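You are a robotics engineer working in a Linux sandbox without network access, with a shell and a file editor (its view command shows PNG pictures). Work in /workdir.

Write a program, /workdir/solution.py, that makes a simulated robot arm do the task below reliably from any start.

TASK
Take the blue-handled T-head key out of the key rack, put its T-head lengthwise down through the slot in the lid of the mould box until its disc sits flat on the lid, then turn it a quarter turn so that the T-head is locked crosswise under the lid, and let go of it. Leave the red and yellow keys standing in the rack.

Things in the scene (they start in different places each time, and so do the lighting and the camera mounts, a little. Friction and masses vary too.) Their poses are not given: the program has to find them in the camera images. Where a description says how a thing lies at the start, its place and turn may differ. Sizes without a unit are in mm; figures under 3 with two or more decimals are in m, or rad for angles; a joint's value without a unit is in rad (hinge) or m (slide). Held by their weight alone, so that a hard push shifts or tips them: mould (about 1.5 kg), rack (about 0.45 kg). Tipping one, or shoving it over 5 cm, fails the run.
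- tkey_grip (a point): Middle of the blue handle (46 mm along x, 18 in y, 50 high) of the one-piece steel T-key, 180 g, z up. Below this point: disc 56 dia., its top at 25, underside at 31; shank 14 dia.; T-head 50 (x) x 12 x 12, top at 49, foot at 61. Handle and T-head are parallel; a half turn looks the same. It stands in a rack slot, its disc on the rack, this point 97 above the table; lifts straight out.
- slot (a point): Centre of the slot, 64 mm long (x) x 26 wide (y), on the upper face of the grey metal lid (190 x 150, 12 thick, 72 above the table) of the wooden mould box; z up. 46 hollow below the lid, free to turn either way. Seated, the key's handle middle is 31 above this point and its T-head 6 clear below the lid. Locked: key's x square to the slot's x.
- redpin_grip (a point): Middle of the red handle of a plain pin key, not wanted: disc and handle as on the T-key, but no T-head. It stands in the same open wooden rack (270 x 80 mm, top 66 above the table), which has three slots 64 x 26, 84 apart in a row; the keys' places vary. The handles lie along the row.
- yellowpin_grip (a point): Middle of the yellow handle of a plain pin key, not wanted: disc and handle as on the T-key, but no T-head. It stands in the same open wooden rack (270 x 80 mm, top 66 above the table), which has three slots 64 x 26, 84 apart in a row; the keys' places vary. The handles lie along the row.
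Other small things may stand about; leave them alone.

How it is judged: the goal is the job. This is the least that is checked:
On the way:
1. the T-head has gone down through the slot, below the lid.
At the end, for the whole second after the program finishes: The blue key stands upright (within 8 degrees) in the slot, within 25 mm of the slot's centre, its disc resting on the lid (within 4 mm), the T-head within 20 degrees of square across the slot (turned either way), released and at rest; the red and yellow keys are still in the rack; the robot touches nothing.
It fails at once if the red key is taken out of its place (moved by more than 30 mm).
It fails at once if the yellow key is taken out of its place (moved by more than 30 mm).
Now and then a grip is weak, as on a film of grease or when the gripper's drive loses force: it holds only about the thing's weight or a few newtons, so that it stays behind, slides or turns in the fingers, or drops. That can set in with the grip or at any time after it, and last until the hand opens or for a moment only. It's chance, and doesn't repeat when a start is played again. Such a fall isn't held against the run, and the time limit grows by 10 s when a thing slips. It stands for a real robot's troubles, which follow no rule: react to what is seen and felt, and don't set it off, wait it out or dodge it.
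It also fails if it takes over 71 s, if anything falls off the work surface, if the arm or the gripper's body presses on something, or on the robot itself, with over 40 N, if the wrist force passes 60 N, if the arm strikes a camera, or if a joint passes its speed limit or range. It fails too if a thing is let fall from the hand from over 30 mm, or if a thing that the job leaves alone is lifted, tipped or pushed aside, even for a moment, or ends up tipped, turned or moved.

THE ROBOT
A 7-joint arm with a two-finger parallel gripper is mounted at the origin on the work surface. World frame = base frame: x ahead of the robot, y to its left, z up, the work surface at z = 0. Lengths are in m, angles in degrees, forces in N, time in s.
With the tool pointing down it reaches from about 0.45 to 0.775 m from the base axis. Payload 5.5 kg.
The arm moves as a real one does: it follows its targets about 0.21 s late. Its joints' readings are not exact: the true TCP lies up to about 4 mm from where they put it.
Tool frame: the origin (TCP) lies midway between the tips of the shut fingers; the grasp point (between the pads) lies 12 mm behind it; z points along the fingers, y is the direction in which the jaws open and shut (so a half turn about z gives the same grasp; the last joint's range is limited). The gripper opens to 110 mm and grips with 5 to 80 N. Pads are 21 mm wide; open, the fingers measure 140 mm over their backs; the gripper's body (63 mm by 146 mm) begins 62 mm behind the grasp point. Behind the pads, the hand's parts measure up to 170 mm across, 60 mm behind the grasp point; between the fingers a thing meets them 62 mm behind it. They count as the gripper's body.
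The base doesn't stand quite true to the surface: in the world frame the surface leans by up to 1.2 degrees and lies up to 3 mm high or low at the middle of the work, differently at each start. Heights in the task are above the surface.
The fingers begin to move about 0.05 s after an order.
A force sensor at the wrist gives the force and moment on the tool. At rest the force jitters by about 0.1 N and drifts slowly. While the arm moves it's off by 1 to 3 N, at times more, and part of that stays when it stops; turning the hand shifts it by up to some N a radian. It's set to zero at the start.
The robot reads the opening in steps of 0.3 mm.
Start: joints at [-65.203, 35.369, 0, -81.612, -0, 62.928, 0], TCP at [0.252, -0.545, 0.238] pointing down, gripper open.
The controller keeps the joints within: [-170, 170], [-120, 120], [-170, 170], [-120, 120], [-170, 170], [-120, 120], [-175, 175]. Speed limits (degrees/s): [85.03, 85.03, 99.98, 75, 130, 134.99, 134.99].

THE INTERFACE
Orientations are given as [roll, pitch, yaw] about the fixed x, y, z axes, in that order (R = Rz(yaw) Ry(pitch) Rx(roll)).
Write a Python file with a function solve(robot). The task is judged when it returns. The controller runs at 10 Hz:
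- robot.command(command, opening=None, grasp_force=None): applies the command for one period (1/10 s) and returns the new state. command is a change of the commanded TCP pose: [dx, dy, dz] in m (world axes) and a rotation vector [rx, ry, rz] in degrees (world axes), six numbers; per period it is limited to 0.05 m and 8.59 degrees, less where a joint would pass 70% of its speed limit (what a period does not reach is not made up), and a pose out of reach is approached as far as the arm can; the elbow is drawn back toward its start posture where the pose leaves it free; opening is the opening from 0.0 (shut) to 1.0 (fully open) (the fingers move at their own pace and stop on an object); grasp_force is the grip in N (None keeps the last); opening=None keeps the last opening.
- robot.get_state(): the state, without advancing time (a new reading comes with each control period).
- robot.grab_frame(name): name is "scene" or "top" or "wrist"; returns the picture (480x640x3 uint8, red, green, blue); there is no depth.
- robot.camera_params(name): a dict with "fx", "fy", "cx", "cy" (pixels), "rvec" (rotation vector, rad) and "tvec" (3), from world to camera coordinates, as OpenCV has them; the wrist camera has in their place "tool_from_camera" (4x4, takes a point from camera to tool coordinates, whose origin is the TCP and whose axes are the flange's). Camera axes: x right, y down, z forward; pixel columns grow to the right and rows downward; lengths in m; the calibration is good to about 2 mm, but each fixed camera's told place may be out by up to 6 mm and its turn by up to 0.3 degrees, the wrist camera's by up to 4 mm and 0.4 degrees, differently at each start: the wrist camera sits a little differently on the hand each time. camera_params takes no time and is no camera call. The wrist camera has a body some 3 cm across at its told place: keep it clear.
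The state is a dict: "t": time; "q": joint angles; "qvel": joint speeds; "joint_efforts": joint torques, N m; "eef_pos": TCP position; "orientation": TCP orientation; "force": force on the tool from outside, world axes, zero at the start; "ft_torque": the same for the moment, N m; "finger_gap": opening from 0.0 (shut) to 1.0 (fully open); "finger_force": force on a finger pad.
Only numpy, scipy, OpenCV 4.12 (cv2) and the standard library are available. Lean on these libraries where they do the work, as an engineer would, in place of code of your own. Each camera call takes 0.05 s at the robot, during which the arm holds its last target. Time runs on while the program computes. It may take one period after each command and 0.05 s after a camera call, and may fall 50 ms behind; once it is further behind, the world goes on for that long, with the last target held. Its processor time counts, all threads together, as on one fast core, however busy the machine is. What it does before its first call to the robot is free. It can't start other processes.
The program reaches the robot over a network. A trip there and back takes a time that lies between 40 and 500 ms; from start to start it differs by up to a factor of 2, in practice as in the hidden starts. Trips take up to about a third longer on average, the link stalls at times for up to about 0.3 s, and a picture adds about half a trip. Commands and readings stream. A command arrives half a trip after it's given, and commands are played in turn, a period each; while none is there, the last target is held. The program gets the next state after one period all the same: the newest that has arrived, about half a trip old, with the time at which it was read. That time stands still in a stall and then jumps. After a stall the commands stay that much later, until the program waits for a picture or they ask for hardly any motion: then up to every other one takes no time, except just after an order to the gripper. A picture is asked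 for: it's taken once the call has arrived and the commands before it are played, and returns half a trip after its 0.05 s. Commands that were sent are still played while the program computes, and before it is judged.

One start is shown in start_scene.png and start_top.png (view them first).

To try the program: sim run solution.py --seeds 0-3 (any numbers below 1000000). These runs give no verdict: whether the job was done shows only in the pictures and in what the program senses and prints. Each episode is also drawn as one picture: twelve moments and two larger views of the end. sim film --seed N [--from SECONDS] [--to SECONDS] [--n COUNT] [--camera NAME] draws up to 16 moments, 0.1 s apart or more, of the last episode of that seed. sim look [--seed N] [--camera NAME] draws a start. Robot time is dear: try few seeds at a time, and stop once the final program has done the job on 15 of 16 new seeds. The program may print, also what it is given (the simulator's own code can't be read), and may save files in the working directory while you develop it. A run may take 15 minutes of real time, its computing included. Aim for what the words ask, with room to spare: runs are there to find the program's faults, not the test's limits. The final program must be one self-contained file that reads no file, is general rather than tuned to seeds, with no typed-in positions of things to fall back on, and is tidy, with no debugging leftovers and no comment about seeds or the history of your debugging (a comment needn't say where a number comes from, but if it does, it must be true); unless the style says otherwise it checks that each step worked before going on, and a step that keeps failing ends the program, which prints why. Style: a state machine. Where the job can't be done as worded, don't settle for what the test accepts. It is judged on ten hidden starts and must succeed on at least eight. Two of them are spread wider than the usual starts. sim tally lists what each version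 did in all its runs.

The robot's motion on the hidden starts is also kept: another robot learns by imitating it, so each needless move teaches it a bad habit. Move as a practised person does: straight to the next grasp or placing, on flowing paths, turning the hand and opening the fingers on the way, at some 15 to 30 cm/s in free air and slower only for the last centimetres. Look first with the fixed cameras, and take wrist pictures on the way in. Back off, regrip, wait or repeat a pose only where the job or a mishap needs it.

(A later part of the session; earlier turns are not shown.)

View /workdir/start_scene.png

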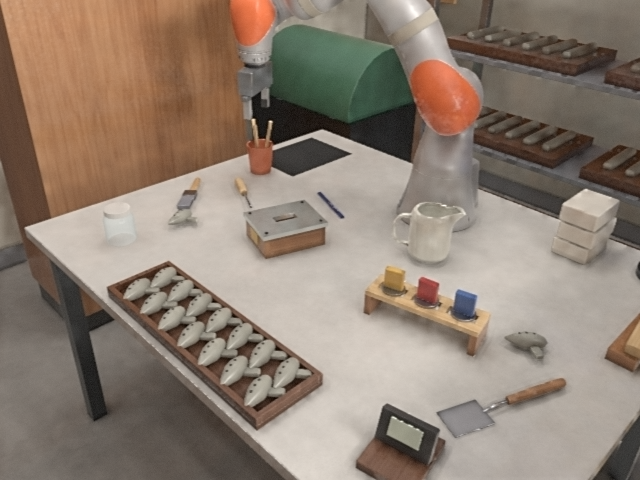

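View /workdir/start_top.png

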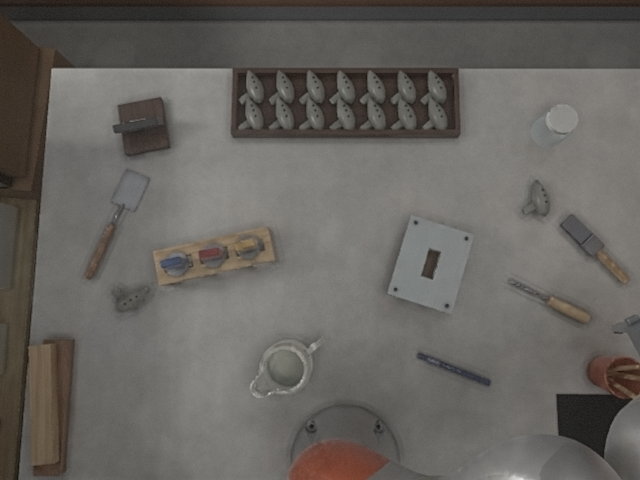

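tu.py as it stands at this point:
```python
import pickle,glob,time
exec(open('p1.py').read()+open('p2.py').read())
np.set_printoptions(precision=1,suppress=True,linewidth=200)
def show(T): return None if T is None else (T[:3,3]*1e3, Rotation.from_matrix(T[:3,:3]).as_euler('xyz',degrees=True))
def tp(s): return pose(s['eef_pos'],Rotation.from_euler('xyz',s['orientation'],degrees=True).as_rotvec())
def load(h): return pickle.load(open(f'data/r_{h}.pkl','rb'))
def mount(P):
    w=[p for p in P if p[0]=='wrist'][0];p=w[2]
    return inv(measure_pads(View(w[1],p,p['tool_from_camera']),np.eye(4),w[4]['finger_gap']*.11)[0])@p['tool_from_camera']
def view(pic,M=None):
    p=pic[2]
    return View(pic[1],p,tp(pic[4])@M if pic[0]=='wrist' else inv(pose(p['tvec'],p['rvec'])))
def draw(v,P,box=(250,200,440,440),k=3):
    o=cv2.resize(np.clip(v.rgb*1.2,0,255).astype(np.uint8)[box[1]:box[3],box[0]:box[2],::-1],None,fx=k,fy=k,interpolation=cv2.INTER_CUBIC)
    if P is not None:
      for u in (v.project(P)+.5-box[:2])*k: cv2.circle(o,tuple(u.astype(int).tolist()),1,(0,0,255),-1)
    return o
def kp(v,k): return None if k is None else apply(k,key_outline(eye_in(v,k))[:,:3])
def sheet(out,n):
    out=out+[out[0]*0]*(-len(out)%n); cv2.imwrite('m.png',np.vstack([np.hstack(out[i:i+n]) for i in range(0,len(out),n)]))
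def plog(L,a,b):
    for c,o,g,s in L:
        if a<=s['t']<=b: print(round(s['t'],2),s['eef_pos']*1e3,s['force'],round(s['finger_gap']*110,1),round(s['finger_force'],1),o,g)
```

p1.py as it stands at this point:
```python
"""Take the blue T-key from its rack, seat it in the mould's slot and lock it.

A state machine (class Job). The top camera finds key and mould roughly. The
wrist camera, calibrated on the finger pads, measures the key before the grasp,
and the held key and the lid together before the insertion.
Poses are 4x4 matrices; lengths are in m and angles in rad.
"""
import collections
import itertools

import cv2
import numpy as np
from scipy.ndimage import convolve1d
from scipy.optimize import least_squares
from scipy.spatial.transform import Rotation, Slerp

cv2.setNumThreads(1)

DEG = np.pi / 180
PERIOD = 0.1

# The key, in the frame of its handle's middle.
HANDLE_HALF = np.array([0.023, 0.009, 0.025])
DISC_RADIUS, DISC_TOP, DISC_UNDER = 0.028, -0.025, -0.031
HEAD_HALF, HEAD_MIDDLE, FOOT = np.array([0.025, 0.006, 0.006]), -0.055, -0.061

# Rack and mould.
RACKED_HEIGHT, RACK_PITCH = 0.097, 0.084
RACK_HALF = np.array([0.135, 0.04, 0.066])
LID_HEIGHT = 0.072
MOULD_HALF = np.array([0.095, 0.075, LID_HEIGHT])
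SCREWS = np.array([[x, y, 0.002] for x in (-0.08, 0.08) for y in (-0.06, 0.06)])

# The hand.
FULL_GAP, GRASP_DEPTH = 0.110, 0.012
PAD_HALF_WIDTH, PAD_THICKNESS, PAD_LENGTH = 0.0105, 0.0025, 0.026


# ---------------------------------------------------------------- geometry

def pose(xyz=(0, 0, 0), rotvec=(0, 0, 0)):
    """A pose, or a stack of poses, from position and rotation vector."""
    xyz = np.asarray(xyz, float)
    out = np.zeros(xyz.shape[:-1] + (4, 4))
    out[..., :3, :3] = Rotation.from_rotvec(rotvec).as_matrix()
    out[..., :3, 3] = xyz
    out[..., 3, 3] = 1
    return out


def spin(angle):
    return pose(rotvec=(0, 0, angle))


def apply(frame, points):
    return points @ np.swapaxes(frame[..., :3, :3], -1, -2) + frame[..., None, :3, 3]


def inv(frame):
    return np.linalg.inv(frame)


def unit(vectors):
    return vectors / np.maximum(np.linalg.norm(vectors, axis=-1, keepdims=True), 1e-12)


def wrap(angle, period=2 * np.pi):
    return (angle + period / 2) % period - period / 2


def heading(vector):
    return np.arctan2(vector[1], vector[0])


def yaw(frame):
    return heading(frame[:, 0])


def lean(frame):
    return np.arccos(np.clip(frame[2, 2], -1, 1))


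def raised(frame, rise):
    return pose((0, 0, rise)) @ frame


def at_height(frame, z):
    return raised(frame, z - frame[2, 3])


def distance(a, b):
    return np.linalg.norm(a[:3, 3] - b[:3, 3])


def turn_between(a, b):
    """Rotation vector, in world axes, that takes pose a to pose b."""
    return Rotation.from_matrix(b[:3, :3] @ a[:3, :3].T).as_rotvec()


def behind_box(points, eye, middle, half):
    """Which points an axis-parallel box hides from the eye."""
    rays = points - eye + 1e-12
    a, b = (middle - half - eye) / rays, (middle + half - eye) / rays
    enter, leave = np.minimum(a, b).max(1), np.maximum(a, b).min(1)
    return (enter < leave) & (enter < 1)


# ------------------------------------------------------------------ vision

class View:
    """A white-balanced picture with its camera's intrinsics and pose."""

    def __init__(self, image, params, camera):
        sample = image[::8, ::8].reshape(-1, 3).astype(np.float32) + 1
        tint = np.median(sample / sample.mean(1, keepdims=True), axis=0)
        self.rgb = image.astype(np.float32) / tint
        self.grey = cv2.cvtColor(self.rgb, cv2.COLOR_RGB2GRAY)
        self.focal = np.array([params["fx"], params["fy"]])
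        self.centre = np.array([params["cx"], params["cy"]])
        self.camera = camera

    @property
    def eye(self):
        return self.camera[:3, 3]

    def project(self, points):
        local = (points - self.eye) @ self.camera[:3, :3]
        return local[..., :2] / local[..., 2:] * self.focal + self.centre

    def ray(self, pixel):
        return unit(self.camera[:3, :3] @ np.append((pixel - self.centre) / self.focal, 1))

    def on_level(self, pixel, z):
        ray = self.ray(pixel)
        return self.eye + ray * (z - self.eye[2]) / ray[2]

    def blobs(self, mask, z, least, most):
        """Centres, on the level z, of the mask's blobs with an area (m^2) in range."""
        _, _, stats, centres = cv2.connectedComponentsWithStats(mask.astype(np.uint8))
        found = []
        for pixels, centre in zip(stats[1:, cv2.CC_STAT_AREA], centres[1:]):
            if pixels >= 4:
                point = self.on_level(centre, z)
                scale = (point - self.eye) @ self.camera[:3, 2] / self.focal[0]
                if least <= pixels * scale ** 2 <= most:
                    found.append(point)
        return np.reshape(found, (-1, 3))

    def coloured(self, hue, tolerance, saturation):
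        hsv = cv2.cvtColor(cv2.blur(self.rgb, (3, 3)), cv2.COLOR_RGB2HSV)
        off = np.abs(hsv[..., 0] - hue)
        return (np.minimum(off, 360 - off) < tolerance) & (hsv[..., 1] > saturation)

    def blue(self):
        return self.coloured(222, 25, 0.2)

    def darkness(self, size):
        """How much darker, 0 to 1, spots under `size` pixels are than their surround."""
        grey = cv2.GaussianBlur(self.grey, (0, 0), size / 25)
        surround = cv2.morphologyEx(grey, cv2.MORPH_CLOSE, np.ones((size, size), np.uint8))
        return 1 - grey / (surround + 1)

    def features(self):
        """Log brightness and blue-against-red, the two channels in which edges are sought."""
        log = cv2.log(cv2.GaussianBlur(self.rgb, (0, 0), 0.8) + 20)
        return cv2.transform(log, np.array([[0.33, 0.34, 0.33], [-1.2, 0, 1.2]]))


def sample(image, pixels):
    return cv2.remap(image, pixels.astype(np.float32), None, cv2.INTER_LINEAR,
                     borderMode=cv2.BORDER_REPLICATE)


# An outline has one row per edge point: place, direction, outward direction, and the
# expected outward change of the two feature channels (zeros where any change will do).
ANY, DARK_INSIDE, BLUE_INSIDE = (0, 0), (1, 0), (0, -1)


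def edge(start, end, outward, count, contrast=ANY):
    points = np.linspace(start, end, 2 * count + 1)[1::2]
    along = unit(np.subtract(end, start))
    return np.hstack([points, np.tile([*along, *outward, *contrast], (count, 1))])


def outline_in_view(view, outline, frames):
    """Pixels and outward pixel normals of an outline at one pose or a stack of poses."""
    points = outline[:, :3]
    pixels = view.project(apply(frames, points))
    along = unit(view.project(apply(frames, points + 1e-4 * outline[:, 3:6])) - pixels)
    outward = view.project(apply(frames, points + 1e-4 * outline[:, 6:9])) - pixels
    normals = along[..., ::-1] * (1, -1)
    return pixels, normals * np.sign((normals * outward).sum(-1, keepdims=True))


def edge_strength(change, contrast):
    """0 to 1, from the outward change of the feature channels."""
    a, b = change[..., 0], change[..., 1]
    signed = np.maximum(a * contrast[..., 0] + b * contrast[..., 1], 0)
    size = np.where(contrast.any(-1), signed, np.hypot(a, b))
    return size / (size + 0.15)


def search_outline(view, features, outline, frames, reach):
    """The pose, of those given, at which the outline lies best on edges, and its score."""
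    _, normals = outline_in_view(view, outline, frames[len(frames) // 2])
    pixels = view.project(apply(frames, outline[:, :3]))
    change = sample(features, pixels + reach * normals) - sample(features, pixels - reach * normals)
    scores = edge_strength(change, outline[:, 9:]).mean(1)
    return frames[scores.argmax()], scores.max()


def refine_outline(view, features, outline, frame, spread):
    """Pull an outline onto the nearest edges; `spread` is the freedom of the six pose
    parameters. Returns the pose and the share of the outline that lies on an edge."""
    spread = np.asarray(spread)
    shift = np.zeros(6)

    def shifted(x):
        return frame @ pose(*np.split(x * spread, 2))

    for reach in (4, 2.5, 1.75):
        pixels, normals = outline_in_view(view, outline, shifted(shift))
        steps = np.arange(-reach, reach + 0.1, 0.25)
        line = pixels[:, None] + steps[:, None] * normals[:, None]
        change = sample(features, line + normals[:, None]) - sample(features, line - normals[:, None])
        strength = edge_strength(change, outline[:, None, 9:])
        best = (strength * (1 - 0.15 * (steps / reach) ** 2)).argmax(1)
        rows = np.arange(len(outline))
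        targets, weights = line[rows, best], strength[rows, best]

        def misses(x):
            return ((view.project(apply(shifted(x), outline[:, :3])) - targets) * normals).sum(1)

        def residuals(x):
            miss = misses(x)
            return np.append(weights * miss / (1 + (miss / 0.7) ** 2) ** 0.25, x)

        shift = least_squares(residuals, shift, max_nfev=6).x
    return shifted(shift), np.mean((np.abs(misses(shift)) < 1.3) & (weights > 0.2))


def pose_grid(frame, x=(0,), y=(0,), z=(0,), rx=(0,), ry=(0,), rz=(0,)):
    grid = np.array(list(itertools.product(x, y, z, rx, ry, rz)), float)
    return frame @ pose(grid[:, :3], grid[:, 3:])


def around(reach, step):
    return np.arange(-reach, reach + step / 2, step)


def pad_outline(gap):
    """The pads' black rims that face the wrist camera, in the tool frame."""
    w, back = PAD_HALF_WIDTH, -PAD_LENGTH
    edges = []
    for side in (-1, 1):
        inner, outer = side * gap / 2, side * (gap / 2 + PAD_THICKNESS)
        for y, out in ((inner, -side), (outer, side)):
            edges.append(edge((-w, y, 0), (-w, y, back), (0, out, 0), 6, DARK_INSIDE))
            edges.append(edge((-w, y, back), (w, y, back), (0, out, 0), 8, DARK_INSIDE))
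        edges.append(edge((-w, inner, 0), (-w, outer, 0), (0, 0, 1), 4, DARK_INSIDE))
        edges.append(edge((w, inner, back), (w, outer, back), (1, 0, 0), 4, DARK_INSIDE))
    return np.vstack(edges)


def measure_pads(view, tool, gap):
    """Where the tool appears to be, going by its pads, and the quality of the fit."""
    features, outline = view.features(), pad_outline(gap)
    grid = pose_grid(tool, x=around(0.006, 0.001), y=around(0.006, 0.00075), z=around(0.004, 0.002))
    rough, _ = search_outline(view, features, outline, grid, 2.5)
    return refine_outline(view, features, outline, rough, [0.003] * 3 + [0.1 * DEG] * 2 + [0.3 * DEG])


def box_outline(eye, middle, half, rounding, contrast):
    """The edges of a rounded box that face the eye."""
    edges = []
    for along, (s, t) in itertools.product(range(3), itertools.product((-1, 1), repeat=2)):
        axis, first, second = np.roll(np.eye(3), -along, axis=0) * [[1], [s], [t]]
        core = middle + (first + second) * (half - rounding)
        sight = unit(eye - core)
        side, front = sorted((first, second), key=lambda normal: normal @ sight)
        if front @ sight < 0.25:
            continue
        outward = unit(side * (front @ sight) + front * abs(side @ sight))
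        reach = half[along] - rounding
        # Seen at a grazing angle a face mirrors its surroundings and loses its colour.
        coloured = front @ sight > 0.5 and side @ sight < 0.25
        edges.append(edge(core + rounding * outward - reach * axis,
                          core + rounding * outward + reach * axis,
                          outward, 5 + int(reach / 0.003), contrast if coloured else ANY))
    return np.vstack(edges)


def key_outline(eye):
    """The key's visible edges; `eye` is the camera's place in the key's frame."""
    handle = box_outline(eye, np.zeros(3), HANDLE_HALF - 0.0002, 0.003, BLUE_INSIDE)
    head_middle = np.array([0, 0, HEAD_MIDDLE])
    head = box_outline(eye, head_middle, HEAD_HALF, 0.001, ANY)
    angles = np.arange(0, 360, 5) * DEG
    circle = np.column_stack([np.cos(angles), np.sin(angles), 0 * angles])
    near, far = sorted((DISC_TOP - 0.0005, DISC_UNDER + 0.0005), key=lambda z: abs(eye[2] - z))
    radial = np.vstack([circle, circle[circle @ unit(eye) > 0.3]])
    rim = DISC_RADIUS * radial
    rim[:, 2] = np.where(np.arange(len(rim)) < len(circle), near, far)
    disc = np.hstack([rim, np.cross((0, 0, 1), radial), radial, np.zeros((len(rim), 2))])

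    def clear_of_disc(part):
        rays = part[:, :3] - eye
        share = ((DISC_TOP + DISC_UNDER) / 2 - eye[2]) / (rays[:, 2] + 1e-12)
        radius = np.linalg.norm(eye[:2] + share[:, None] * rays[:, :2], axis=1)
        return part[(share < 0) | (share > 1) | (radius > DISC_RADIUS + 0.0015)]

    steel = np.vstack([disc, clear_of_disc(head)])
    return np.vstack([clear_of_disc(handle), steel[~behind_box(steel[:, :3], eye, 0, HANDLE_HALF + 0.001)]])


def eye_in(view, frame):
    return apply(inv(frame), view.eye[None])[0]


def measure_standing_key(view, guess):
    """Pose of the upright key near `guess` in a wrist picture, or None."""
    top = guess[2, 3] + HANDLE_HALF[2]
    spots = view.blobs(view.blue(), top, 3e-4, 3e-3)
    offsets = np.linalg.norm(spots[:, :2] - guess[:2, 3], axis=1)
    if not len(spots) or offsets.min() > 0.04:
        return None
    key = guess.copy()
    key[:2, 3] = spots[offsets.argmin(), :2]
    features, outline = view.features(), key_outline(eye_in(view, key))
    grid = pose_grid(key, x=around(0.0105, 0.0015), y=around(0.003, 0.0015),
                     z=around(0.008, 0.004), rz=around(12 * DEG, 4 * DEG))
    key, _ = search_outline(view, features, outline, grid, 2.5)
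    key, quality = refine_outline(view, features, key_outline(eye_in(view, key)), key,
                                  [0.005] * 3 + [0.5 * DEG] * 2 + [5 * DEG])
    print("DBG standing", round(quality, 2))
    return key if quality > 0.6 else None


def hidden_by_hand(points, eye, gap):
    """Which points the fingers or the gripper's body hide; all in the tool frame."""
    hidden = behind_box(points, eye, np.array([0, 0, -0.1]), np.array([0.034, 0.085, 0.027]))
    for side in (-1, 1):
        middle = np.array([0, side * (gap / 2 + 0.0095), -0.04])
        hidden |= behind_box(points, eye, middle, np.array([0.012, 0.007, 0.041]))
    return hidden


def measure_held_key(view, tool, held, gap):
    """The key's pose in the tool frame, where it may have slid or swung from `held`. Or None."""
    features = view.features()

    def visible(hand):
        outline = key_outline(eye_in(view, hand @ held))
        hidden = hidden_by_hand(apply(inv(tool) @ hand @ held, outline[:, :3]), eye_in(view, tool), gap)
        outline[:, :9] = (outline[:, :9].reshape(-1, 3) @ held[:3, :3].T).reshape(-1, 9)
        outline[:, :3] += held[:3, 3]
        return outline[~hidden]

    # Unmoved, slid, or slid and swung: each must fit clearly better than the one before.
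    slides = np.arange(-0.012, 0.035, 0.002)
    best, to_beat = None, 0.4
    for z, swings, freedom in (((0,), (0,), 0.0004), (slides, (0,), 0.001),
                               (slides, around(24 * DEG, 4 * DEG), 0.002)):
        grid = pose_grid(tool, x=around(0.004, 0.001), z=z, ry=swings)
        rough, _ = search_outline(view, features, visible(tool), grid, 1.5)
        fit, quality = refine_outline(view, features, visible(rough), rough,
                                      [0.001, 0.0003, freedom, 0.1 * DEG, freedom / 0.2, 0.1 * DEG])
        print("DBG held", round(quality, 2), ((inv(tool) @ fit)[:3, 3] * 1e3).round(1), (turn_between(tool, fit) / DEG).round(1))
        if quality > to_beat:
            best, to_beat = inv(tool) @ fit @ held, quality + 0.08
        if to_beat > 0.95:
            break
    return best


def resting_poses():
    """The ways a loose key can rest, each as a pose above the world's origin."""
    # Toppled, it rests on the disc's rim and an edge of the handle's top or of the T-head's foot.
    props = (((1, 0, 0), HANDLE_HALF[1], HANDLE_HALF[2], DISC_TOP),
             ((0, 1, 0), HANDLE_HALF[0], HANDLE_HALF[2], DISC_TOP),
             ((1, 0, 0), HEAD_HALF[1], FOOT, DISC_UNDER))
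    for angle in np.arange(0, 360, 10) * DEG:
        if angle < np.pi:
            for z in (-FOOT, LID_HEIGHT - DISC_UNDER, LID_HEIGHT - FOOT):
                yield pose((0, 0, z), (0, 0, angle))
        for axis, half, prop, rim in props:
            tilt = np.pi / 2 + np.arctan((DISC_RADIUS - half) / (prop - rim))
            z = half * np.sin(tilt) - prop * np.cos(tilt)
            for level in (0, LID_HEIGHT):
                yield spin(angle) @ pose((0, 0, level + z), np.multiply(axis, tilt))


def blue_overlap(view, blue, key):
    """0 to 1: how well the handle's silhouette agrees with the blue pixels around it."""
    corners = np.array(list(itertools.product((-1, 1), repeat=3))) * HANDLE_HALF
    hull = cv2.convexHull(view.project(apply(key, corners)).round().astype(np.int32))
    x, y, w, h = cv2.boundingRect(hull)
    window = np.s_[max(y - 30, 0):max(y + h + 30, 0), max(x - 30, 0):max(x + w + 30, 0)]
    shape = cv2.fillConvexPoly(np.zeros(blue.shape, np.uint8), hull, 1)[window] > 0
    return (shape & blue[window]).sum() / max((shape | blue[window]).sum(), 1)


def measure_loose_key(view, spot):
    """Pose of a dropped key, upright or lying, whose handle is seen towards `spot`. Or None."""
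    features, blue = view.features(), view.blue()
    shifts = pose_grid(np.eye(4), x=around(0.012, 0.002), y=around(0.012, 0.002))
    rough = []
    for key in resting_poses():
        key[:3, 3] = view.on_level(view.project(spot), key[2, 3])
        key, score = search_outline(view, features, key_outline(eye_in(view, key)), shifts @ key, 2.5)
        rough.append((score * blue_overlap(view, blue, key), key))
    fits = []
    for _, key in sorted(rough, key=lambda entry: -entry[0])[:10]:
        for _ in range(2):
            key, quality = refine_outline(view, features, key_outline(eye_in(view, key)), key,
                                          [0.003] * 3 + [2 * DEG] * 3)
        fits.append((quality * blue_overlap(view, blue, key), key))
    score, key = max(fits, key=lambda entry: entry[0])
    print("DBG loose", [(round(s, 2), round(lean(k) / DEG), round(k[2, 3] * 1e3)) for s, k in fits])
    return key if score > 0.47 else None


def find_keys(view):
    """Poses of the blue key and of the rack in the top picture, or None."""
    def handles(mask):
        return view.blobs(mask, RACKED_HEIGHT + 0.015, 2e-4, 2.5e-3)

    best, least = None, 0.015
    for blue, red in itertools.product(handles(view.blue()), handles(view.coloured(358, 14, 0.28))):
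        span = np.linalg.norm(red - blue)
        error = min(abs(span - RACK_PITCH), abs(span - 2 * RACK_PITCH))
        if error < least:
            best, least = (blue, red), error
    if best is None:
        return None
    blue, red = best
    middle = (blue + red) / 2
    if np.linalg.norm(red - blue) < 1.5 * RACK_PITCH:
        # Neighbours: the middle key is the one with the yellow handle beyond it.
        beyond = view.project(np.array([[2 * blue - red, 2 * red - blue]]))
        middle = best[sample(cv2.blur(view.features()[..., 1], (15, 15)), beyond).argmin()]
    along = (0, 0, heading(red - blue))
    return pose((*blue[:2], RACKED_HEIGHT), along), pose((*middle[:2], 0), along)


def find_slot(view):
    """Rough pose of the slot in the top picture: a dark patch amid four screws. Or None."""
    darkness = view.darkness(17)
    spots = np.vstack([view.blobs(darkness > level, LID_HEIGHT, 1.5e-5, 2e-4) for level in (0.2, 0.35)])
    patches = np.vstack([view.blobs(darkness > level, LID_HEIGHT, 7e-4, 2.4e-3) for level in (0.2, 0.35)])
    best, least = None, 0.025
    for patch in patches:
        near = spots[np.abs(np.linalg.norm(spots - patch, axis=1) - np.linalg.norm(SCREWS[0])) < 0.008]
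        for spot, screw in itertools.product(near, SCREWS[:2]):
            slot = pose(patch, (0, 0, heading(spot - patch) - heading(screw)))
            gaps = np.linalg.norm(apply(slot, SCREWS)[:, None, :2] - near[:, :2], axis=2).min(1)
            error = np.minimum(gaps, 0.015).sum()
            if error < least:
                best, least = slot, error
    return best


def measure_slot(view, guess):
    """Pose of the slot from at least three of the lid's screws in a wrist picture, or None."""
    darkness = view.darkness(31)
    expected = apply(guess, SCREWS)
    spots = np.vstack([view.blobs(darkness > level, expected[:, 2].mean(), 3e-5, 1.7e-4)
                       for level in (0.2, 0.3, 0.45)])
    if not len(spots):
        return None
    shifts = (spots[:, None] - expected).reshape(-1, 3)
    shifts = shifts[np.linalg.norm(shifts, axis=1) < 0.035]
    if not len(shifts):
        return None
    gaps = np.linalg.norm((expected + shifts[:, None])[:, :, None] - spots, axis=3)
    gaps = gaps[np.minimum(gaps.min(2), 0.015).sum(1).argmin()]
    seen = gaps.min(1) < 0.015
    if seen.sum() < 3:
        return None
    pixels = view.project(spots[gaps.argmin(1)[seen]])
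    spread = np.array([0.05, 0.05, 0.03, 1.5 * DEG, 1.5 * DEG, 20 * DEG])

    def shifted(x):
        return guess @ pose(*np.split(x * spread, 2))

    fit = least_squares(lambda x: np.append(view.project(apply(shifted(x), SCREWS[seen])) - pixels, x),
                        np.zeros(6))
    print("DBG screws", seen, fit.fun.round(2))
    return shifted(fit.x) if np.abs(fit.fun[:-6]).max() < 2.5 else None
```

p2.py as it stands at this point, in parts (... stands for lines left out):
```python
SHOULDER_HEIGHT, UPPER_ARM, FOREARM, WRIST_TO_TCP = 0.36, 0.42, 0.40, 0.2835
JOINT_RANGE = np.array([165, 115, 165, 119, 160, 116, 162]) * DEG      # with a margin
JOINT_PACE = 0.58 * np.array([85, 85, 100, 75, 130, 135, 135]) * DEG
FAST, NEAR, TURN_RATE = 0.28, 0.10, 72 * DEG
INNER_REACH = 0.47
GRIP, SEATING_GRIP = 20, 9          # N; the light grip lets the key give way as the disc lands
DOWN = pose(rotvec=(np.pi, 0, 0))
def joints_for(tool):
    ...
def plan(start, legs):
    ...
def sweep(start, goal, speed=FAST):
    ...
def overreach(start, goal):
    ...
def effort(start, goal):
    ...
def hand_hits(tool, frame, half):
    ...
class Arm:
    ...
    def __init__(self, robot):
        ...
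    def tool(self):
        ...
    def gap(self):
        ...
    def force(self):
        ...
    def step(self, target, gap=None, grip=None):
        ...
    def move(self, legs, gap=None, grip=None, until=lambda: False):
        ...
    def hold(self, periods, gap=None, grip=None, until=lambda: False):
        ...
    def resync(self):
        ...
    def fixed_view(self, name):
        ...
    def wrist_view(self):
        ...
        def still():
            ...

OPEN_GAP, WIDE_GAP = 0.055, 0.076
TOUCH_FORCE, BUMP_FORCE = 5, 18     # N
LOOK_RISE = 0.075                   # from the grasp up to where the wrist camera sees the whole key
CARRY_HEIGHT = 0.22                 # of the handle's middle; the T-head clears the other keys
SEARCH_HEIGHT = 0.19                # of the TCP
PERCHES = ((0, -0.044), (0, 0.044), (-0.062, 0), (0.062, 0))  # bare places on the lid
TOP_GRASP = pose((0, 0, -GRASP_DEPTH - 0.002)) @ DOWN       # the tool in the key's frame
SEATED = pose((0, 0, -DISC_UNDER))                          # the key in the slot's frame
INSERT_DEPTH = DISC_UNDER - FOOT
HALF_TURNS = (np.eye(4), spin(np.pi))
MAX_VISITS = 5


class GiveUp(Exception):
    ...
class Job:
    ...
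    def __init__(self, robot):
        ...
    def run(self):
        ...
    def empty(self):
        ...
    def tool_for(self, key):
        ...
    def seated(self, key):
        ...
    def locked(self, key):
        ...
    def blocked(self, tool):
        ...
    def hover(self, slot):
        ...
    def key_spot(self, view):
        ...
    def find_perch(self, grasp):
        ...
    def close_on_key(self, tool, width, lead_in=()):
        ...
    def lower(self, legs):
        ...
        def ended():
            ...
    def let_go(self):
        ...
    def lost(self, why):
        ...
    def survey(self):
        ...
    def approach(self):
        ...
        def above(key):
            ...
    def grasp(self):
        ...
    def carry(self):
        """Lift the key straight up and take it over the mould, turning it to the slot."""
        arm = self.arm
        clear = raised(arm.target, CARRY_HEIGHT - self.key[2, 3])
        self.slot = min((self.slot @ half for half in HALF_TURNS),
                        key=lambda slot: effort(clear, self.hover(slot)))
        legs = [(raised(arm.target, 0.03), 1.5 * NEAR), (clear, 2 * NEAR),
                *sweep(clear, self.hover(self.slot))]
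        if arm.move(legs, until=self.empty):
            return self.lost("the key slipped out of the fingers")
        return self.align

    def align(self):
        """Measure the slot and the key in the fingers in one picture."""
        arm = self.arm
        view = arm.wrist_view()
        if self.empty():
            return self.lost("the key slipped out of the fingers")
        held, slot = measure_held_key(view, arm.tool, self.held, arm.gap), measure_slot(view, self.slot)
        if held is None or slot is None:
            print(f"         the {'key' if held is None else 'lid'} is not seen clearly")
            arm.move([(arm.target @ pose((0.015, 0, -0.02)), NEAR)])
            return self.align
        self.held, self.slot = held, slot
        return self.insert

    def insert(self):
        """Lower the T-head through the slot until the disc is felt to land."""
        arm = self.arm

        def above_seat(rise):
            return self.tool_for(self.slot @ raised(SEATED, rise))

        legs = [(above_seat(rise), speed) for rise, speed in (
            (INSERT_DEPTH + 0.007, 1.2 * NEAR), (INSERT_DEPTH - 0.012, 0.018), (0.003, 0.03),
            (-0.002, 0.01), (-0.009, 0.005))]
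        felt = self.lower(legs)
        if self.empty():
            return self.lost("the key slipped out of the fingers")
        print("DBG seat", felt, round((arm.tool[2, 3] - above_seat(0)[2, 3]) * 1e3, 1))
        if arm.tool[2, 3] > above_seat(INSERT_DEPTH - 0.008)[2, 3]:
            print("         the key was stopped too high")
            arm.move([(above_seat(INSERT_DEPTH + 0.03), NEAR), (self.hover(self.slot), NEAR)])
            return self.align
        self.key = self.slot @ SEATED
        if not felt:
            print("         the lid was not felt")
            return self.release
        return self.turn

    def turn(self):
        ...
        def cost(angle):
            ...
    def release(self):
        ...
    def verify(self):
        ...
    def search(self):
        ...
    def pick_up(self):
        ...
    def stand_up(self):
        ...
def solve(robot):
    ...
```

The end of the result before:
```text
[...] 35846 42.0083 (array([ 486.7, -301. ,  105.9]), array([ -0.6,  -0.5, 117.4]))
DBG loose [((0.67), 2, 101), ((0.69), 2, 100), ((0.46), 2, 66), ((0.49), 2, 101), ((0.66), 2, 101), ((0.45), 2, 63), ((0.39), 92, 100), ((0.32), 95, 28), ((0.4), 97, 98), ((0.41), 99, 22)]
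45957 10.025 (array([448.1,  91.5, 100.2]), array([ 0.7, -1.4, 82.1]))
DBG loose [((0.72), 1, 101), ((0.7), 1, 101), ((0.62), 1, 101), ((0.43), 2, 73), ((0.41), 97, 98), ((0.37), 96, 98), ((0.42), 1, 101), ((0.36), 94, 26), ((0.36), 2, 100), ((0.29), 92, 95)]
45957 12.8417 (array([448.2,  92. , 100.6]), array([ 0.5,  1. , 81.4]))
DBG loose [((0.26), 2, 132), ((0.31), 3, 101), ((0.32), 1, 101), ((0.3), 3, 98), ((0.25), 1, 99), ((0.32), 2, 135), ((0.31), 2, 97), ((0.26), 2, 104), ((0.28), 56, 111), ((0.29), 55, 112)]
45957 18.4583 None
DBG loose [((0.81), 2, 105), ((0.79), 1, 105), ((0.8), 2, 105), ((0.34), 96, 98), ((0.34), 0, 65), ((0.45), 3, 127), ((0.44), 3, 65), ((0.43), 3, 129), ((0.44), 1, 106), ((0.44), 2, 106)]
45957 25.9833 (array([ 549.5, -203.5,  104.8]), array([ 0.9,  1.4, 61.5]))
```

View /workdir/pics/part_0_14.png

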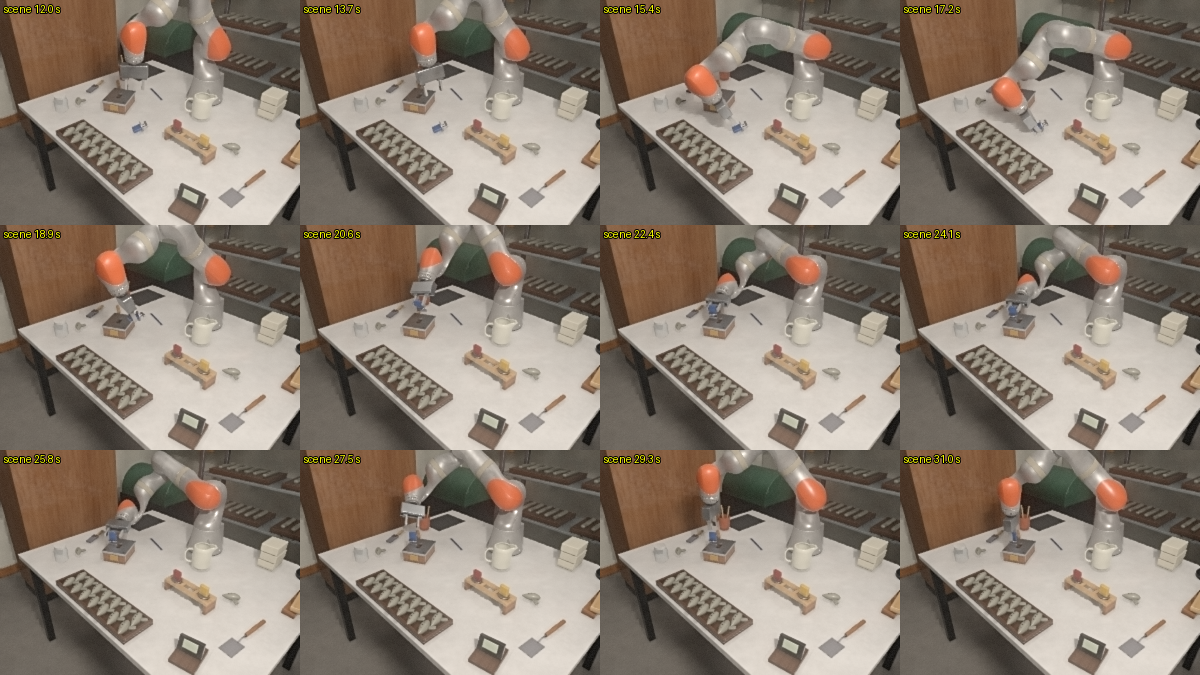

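```bash
cd /workdir; python3 - <<'E'
def rep(a,b):
    global s
    assert a in s,a
    s=s.replace(a,b)
s=open('p1.py').read()
rep("1.5 * DEG, 1.5 * DEG, 20","0.8 * DEG, 0.8 * DEG, 20")
open('p1.py','w').write(s)
s=open('p2.py').read()
rep("pose((0, 0, -GRASP_DEPTH - 0.002)) @ DOWN       #","pose((0, 0, -GRASP_DEPTH)) @ DOWN               #")
rep("0.012, 0.018)","0.012, 0.015)")
rep('''        if arm.move(legs, until=self.empty):
            return self.lost("the key slipped out of the fingers")
        return self.align''','''        return self.slipped(self.key) if arm.move(legs, until=self.empty) else self.align''')
rep('''        if self.empty():
            return self.lost("the key slipped out of the fingers")''','''        if self.empty():
            return self.slipped(self.slot @ SEATED)''')
rep('''            return self.lost("the key slipped out of the fingers")''','''            return self.slipped(self.perch)''')
rep('''    # States
''','''    def slipped(self, nest):
        """The fingers are empty. Right over `nest` the key most likely stands there."""
        if distance(self.arm.tool, at_height(nest, self.arm.tool[2, 3])) > 0.01 or lean(nest) > 10 * DEG:
            return self.lost("the key fell from the fingers")
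        print("         the key slid out of the fingers")
        self.key = nest
        return self.approach

    # States
''')
open('p2.py','w').write(s)
E
for s in $(seq 100 129); do sim look --seed $s --camera top; done | awk '{print $2}' > looks.txt
cat > t6.py <<'E'
from tu import *
p=load(674)[1][0][2];out=[]
for f in open('looks.txt').read().split():
    im=cv2.imread(f);v=View(im[:,:,::-1],p,inv(pose(p['tvec'],p['rvec'])));k=find_keys(v);s=find_slot(v)
    if k is None or s is None: print(f,k is None,s is None)
    for T,h,c in ([(k[0],HANDLE_HALF,(255,0,0)),(k[1],RACK_HALF,(0,255,0))] if k else [])+([(s,MOULD_HALF*(1,1,0),(0,0,255))] if s is not None else []):
        cv2.polylines(im,[v.project(apply(T,np.array([[1,1,1],[1,-1,1],[-1,-1,1],[-1,1,1]])*h)).astype(np.int32)],True,c)
    out.append(im[120:380,80:560])
sheet(out,4)
E
python3 t6.py
(cat p1.py p2.py rec.py hook.py; echo "DROP={14269:17,27987:1,47758:13,19687:38,37702:25,54422:11};DUR={27987:8,19687:5}") > dev.py; sim run dev.py --seeds 11,15-19 | grep -vE "DBG (pads|screws|loose|held|standing)"
```

View /workdir/m.png

```text
seed 11: ran (47.33 s, 2.78 s of it while the program computed)
  peaks (forces smoothed over 0.04 s; joint_speed as a share of its limit): {'wrist_N': 17.32, 'joint_speed': 0.58}
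  printed:
    REC 14269
      0.0 s  survey
      0.3 s  approach
      4.7 s  grasp
      6.7 s  carry
             the key fell from the fingers
      9.4 s  search
     11.2 s  search
     14.5 s  pick_up
    DBG pick 42.0 1.0 [  8.  69.   0. -64.  -4.  89.  -5.] [0.49262441 0.04403374 0.02688515]
     19.2 s  stand_up
    DBG stand True [ 3.99113190e-05 -4.90645587e-06 -3.02908465e-03] [-27.19000653  46.6639835    4.38822558 -81.85424596   5.35812636
      44.77518276 -50.09214477]
     30.2 s  approach
     33.1 s  grasp
     35.0 s  carry
     36.6 s  align
      0.21 -0.01]
     37.4 s  insert
    DBG seat True -2.6
     41.2 s  turn
     43.1 s  release
     44.7 s  verify
    DBG final [-0.2 -0.8  0.1] 89.6 0.4
    Done: the key is seated and locked.
seed 15: ran (29.52 s, 1.64 s of it while the program computed)
  peaks (forces smoothed over 0.04 s; joint_speed as a share of its limit): {'wrist_N': 17.17, 'joint_speed': 0.56}
  printed:
    REC 27987
      0.0 s  survey
      0.4 s  approach
      4.7 s  grasp
      6.9 s  carry
             the key fell from the fingers
      8.6 s  search
     10.6 s  approach
     13.9 s  grasp
     15.9 s  carry
     18.7 s  align
     -0.26 -0.01]
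     19.7 s  insert
    DBG seat True -0.4
     23.3 s  turn
     25.2 s  release
     26.8 s  verify
    DBG final [ 0.4  0.7 -1.4] 89.8 0.1
    Done: the key is seated and locked.
seed 16: ran (16.41 s, 2.61 s of it while the program computed)
  peaks (forces smoothed over 0.04 s; joint_speed as a share of its limit): {'wrist_N': 3.28, 'joint_speed': 0.53}
  printed:
    REC 47758
      0.0 s  survey
      0.3 s  approach
      4.7 s  grasp
      6.7 s  carry
             the key fell from the fingers
      9.0 s  search
     10.7 s  search
     14.0 s  pick_up
    Stopped: the key has fallen where the hand cannot take it and stand it up.
seed 17: ran (30.13 s, 1.33 s of it while the program computed)
  peaks (forces smoothed over 0.04 s; joint_speed as a share of its limit): {'wrist_N': 47.9, 'joint_speed': 0.54}
  printed:
    REC 19687
      0.0 s  survey
      0.4 s  approach
      4.4 s  grasp
      6.6 s  carry
      9.2 s  align
      0.31 -0.02]
     10.2 s  insert
    DBG seat True 39.3
             the key was stopped too high
     13.0 s  align
             the key fell from the fingers
     14.0 s  search
     15.8 s  approach
     19.0 s  grasp
     21.0 s  carry
     22.9 s  align
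             the lid is not seen clearly
     24.8 s  align
             the lid is not seen clearly
     26.6 s  align
             the lid is not seen clearly
    Stopped: still not done after 5 tries of 'align'.
seed 18: ran (18.82 s, 2.21 s of it while the program computed)
  peaks (forces smoothed over 0.04 s; joint_speed as a share of its limit): {'wrist_N': 6.67, 'joint_speed': 0.42}
  printed:
    REC 37702
      0.0 s  survey
      0.4 s  approach
      5.2 s  grasp
      7.4 s  carry
     10.5 s  align
             the key fell from the fingers
     11.5 s  search
     13.2 s  search
     16.3 s  pick_up
    Stopped: the key has fallen where the hand cannot take it and stand it up.
seed 19: stopped at 20.67 s: the force at the wrist passed 60 N (20.67 s, 2.39 s of it while the program computed)
  peaks (forces smoothed over 0.04 s; joint_speed as a share of its limit): {'wrist_N': 62.64, 'joint_speed': 0.48}
  printed:
    REC 54422
      0.0 s  survey
      0.3 s  approach
      4.7 s  grasp
      6.7 s  carry
             the key fell from the fingers
      8.8 s  search
     11.1 s  search
     13.4 s  search
     16.2 s  approach
     19.1 s  grasp
seed 11 drawn, picture: /workdir/pics/film_36_11.png
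seed 15 drawn, picture: /workdir/pics/film_36_15.png
seed 16 drawn, picture: /workdir/pics/film_36_16.png
seed 17 drawn, picture: /workdir/pics/film_36_17.png
seed 18 drawn, picture: /workdir/pics/film_36_18.png
seed 19 drawn, picture: /workdir/pics/film_36_19.png
6 run
```

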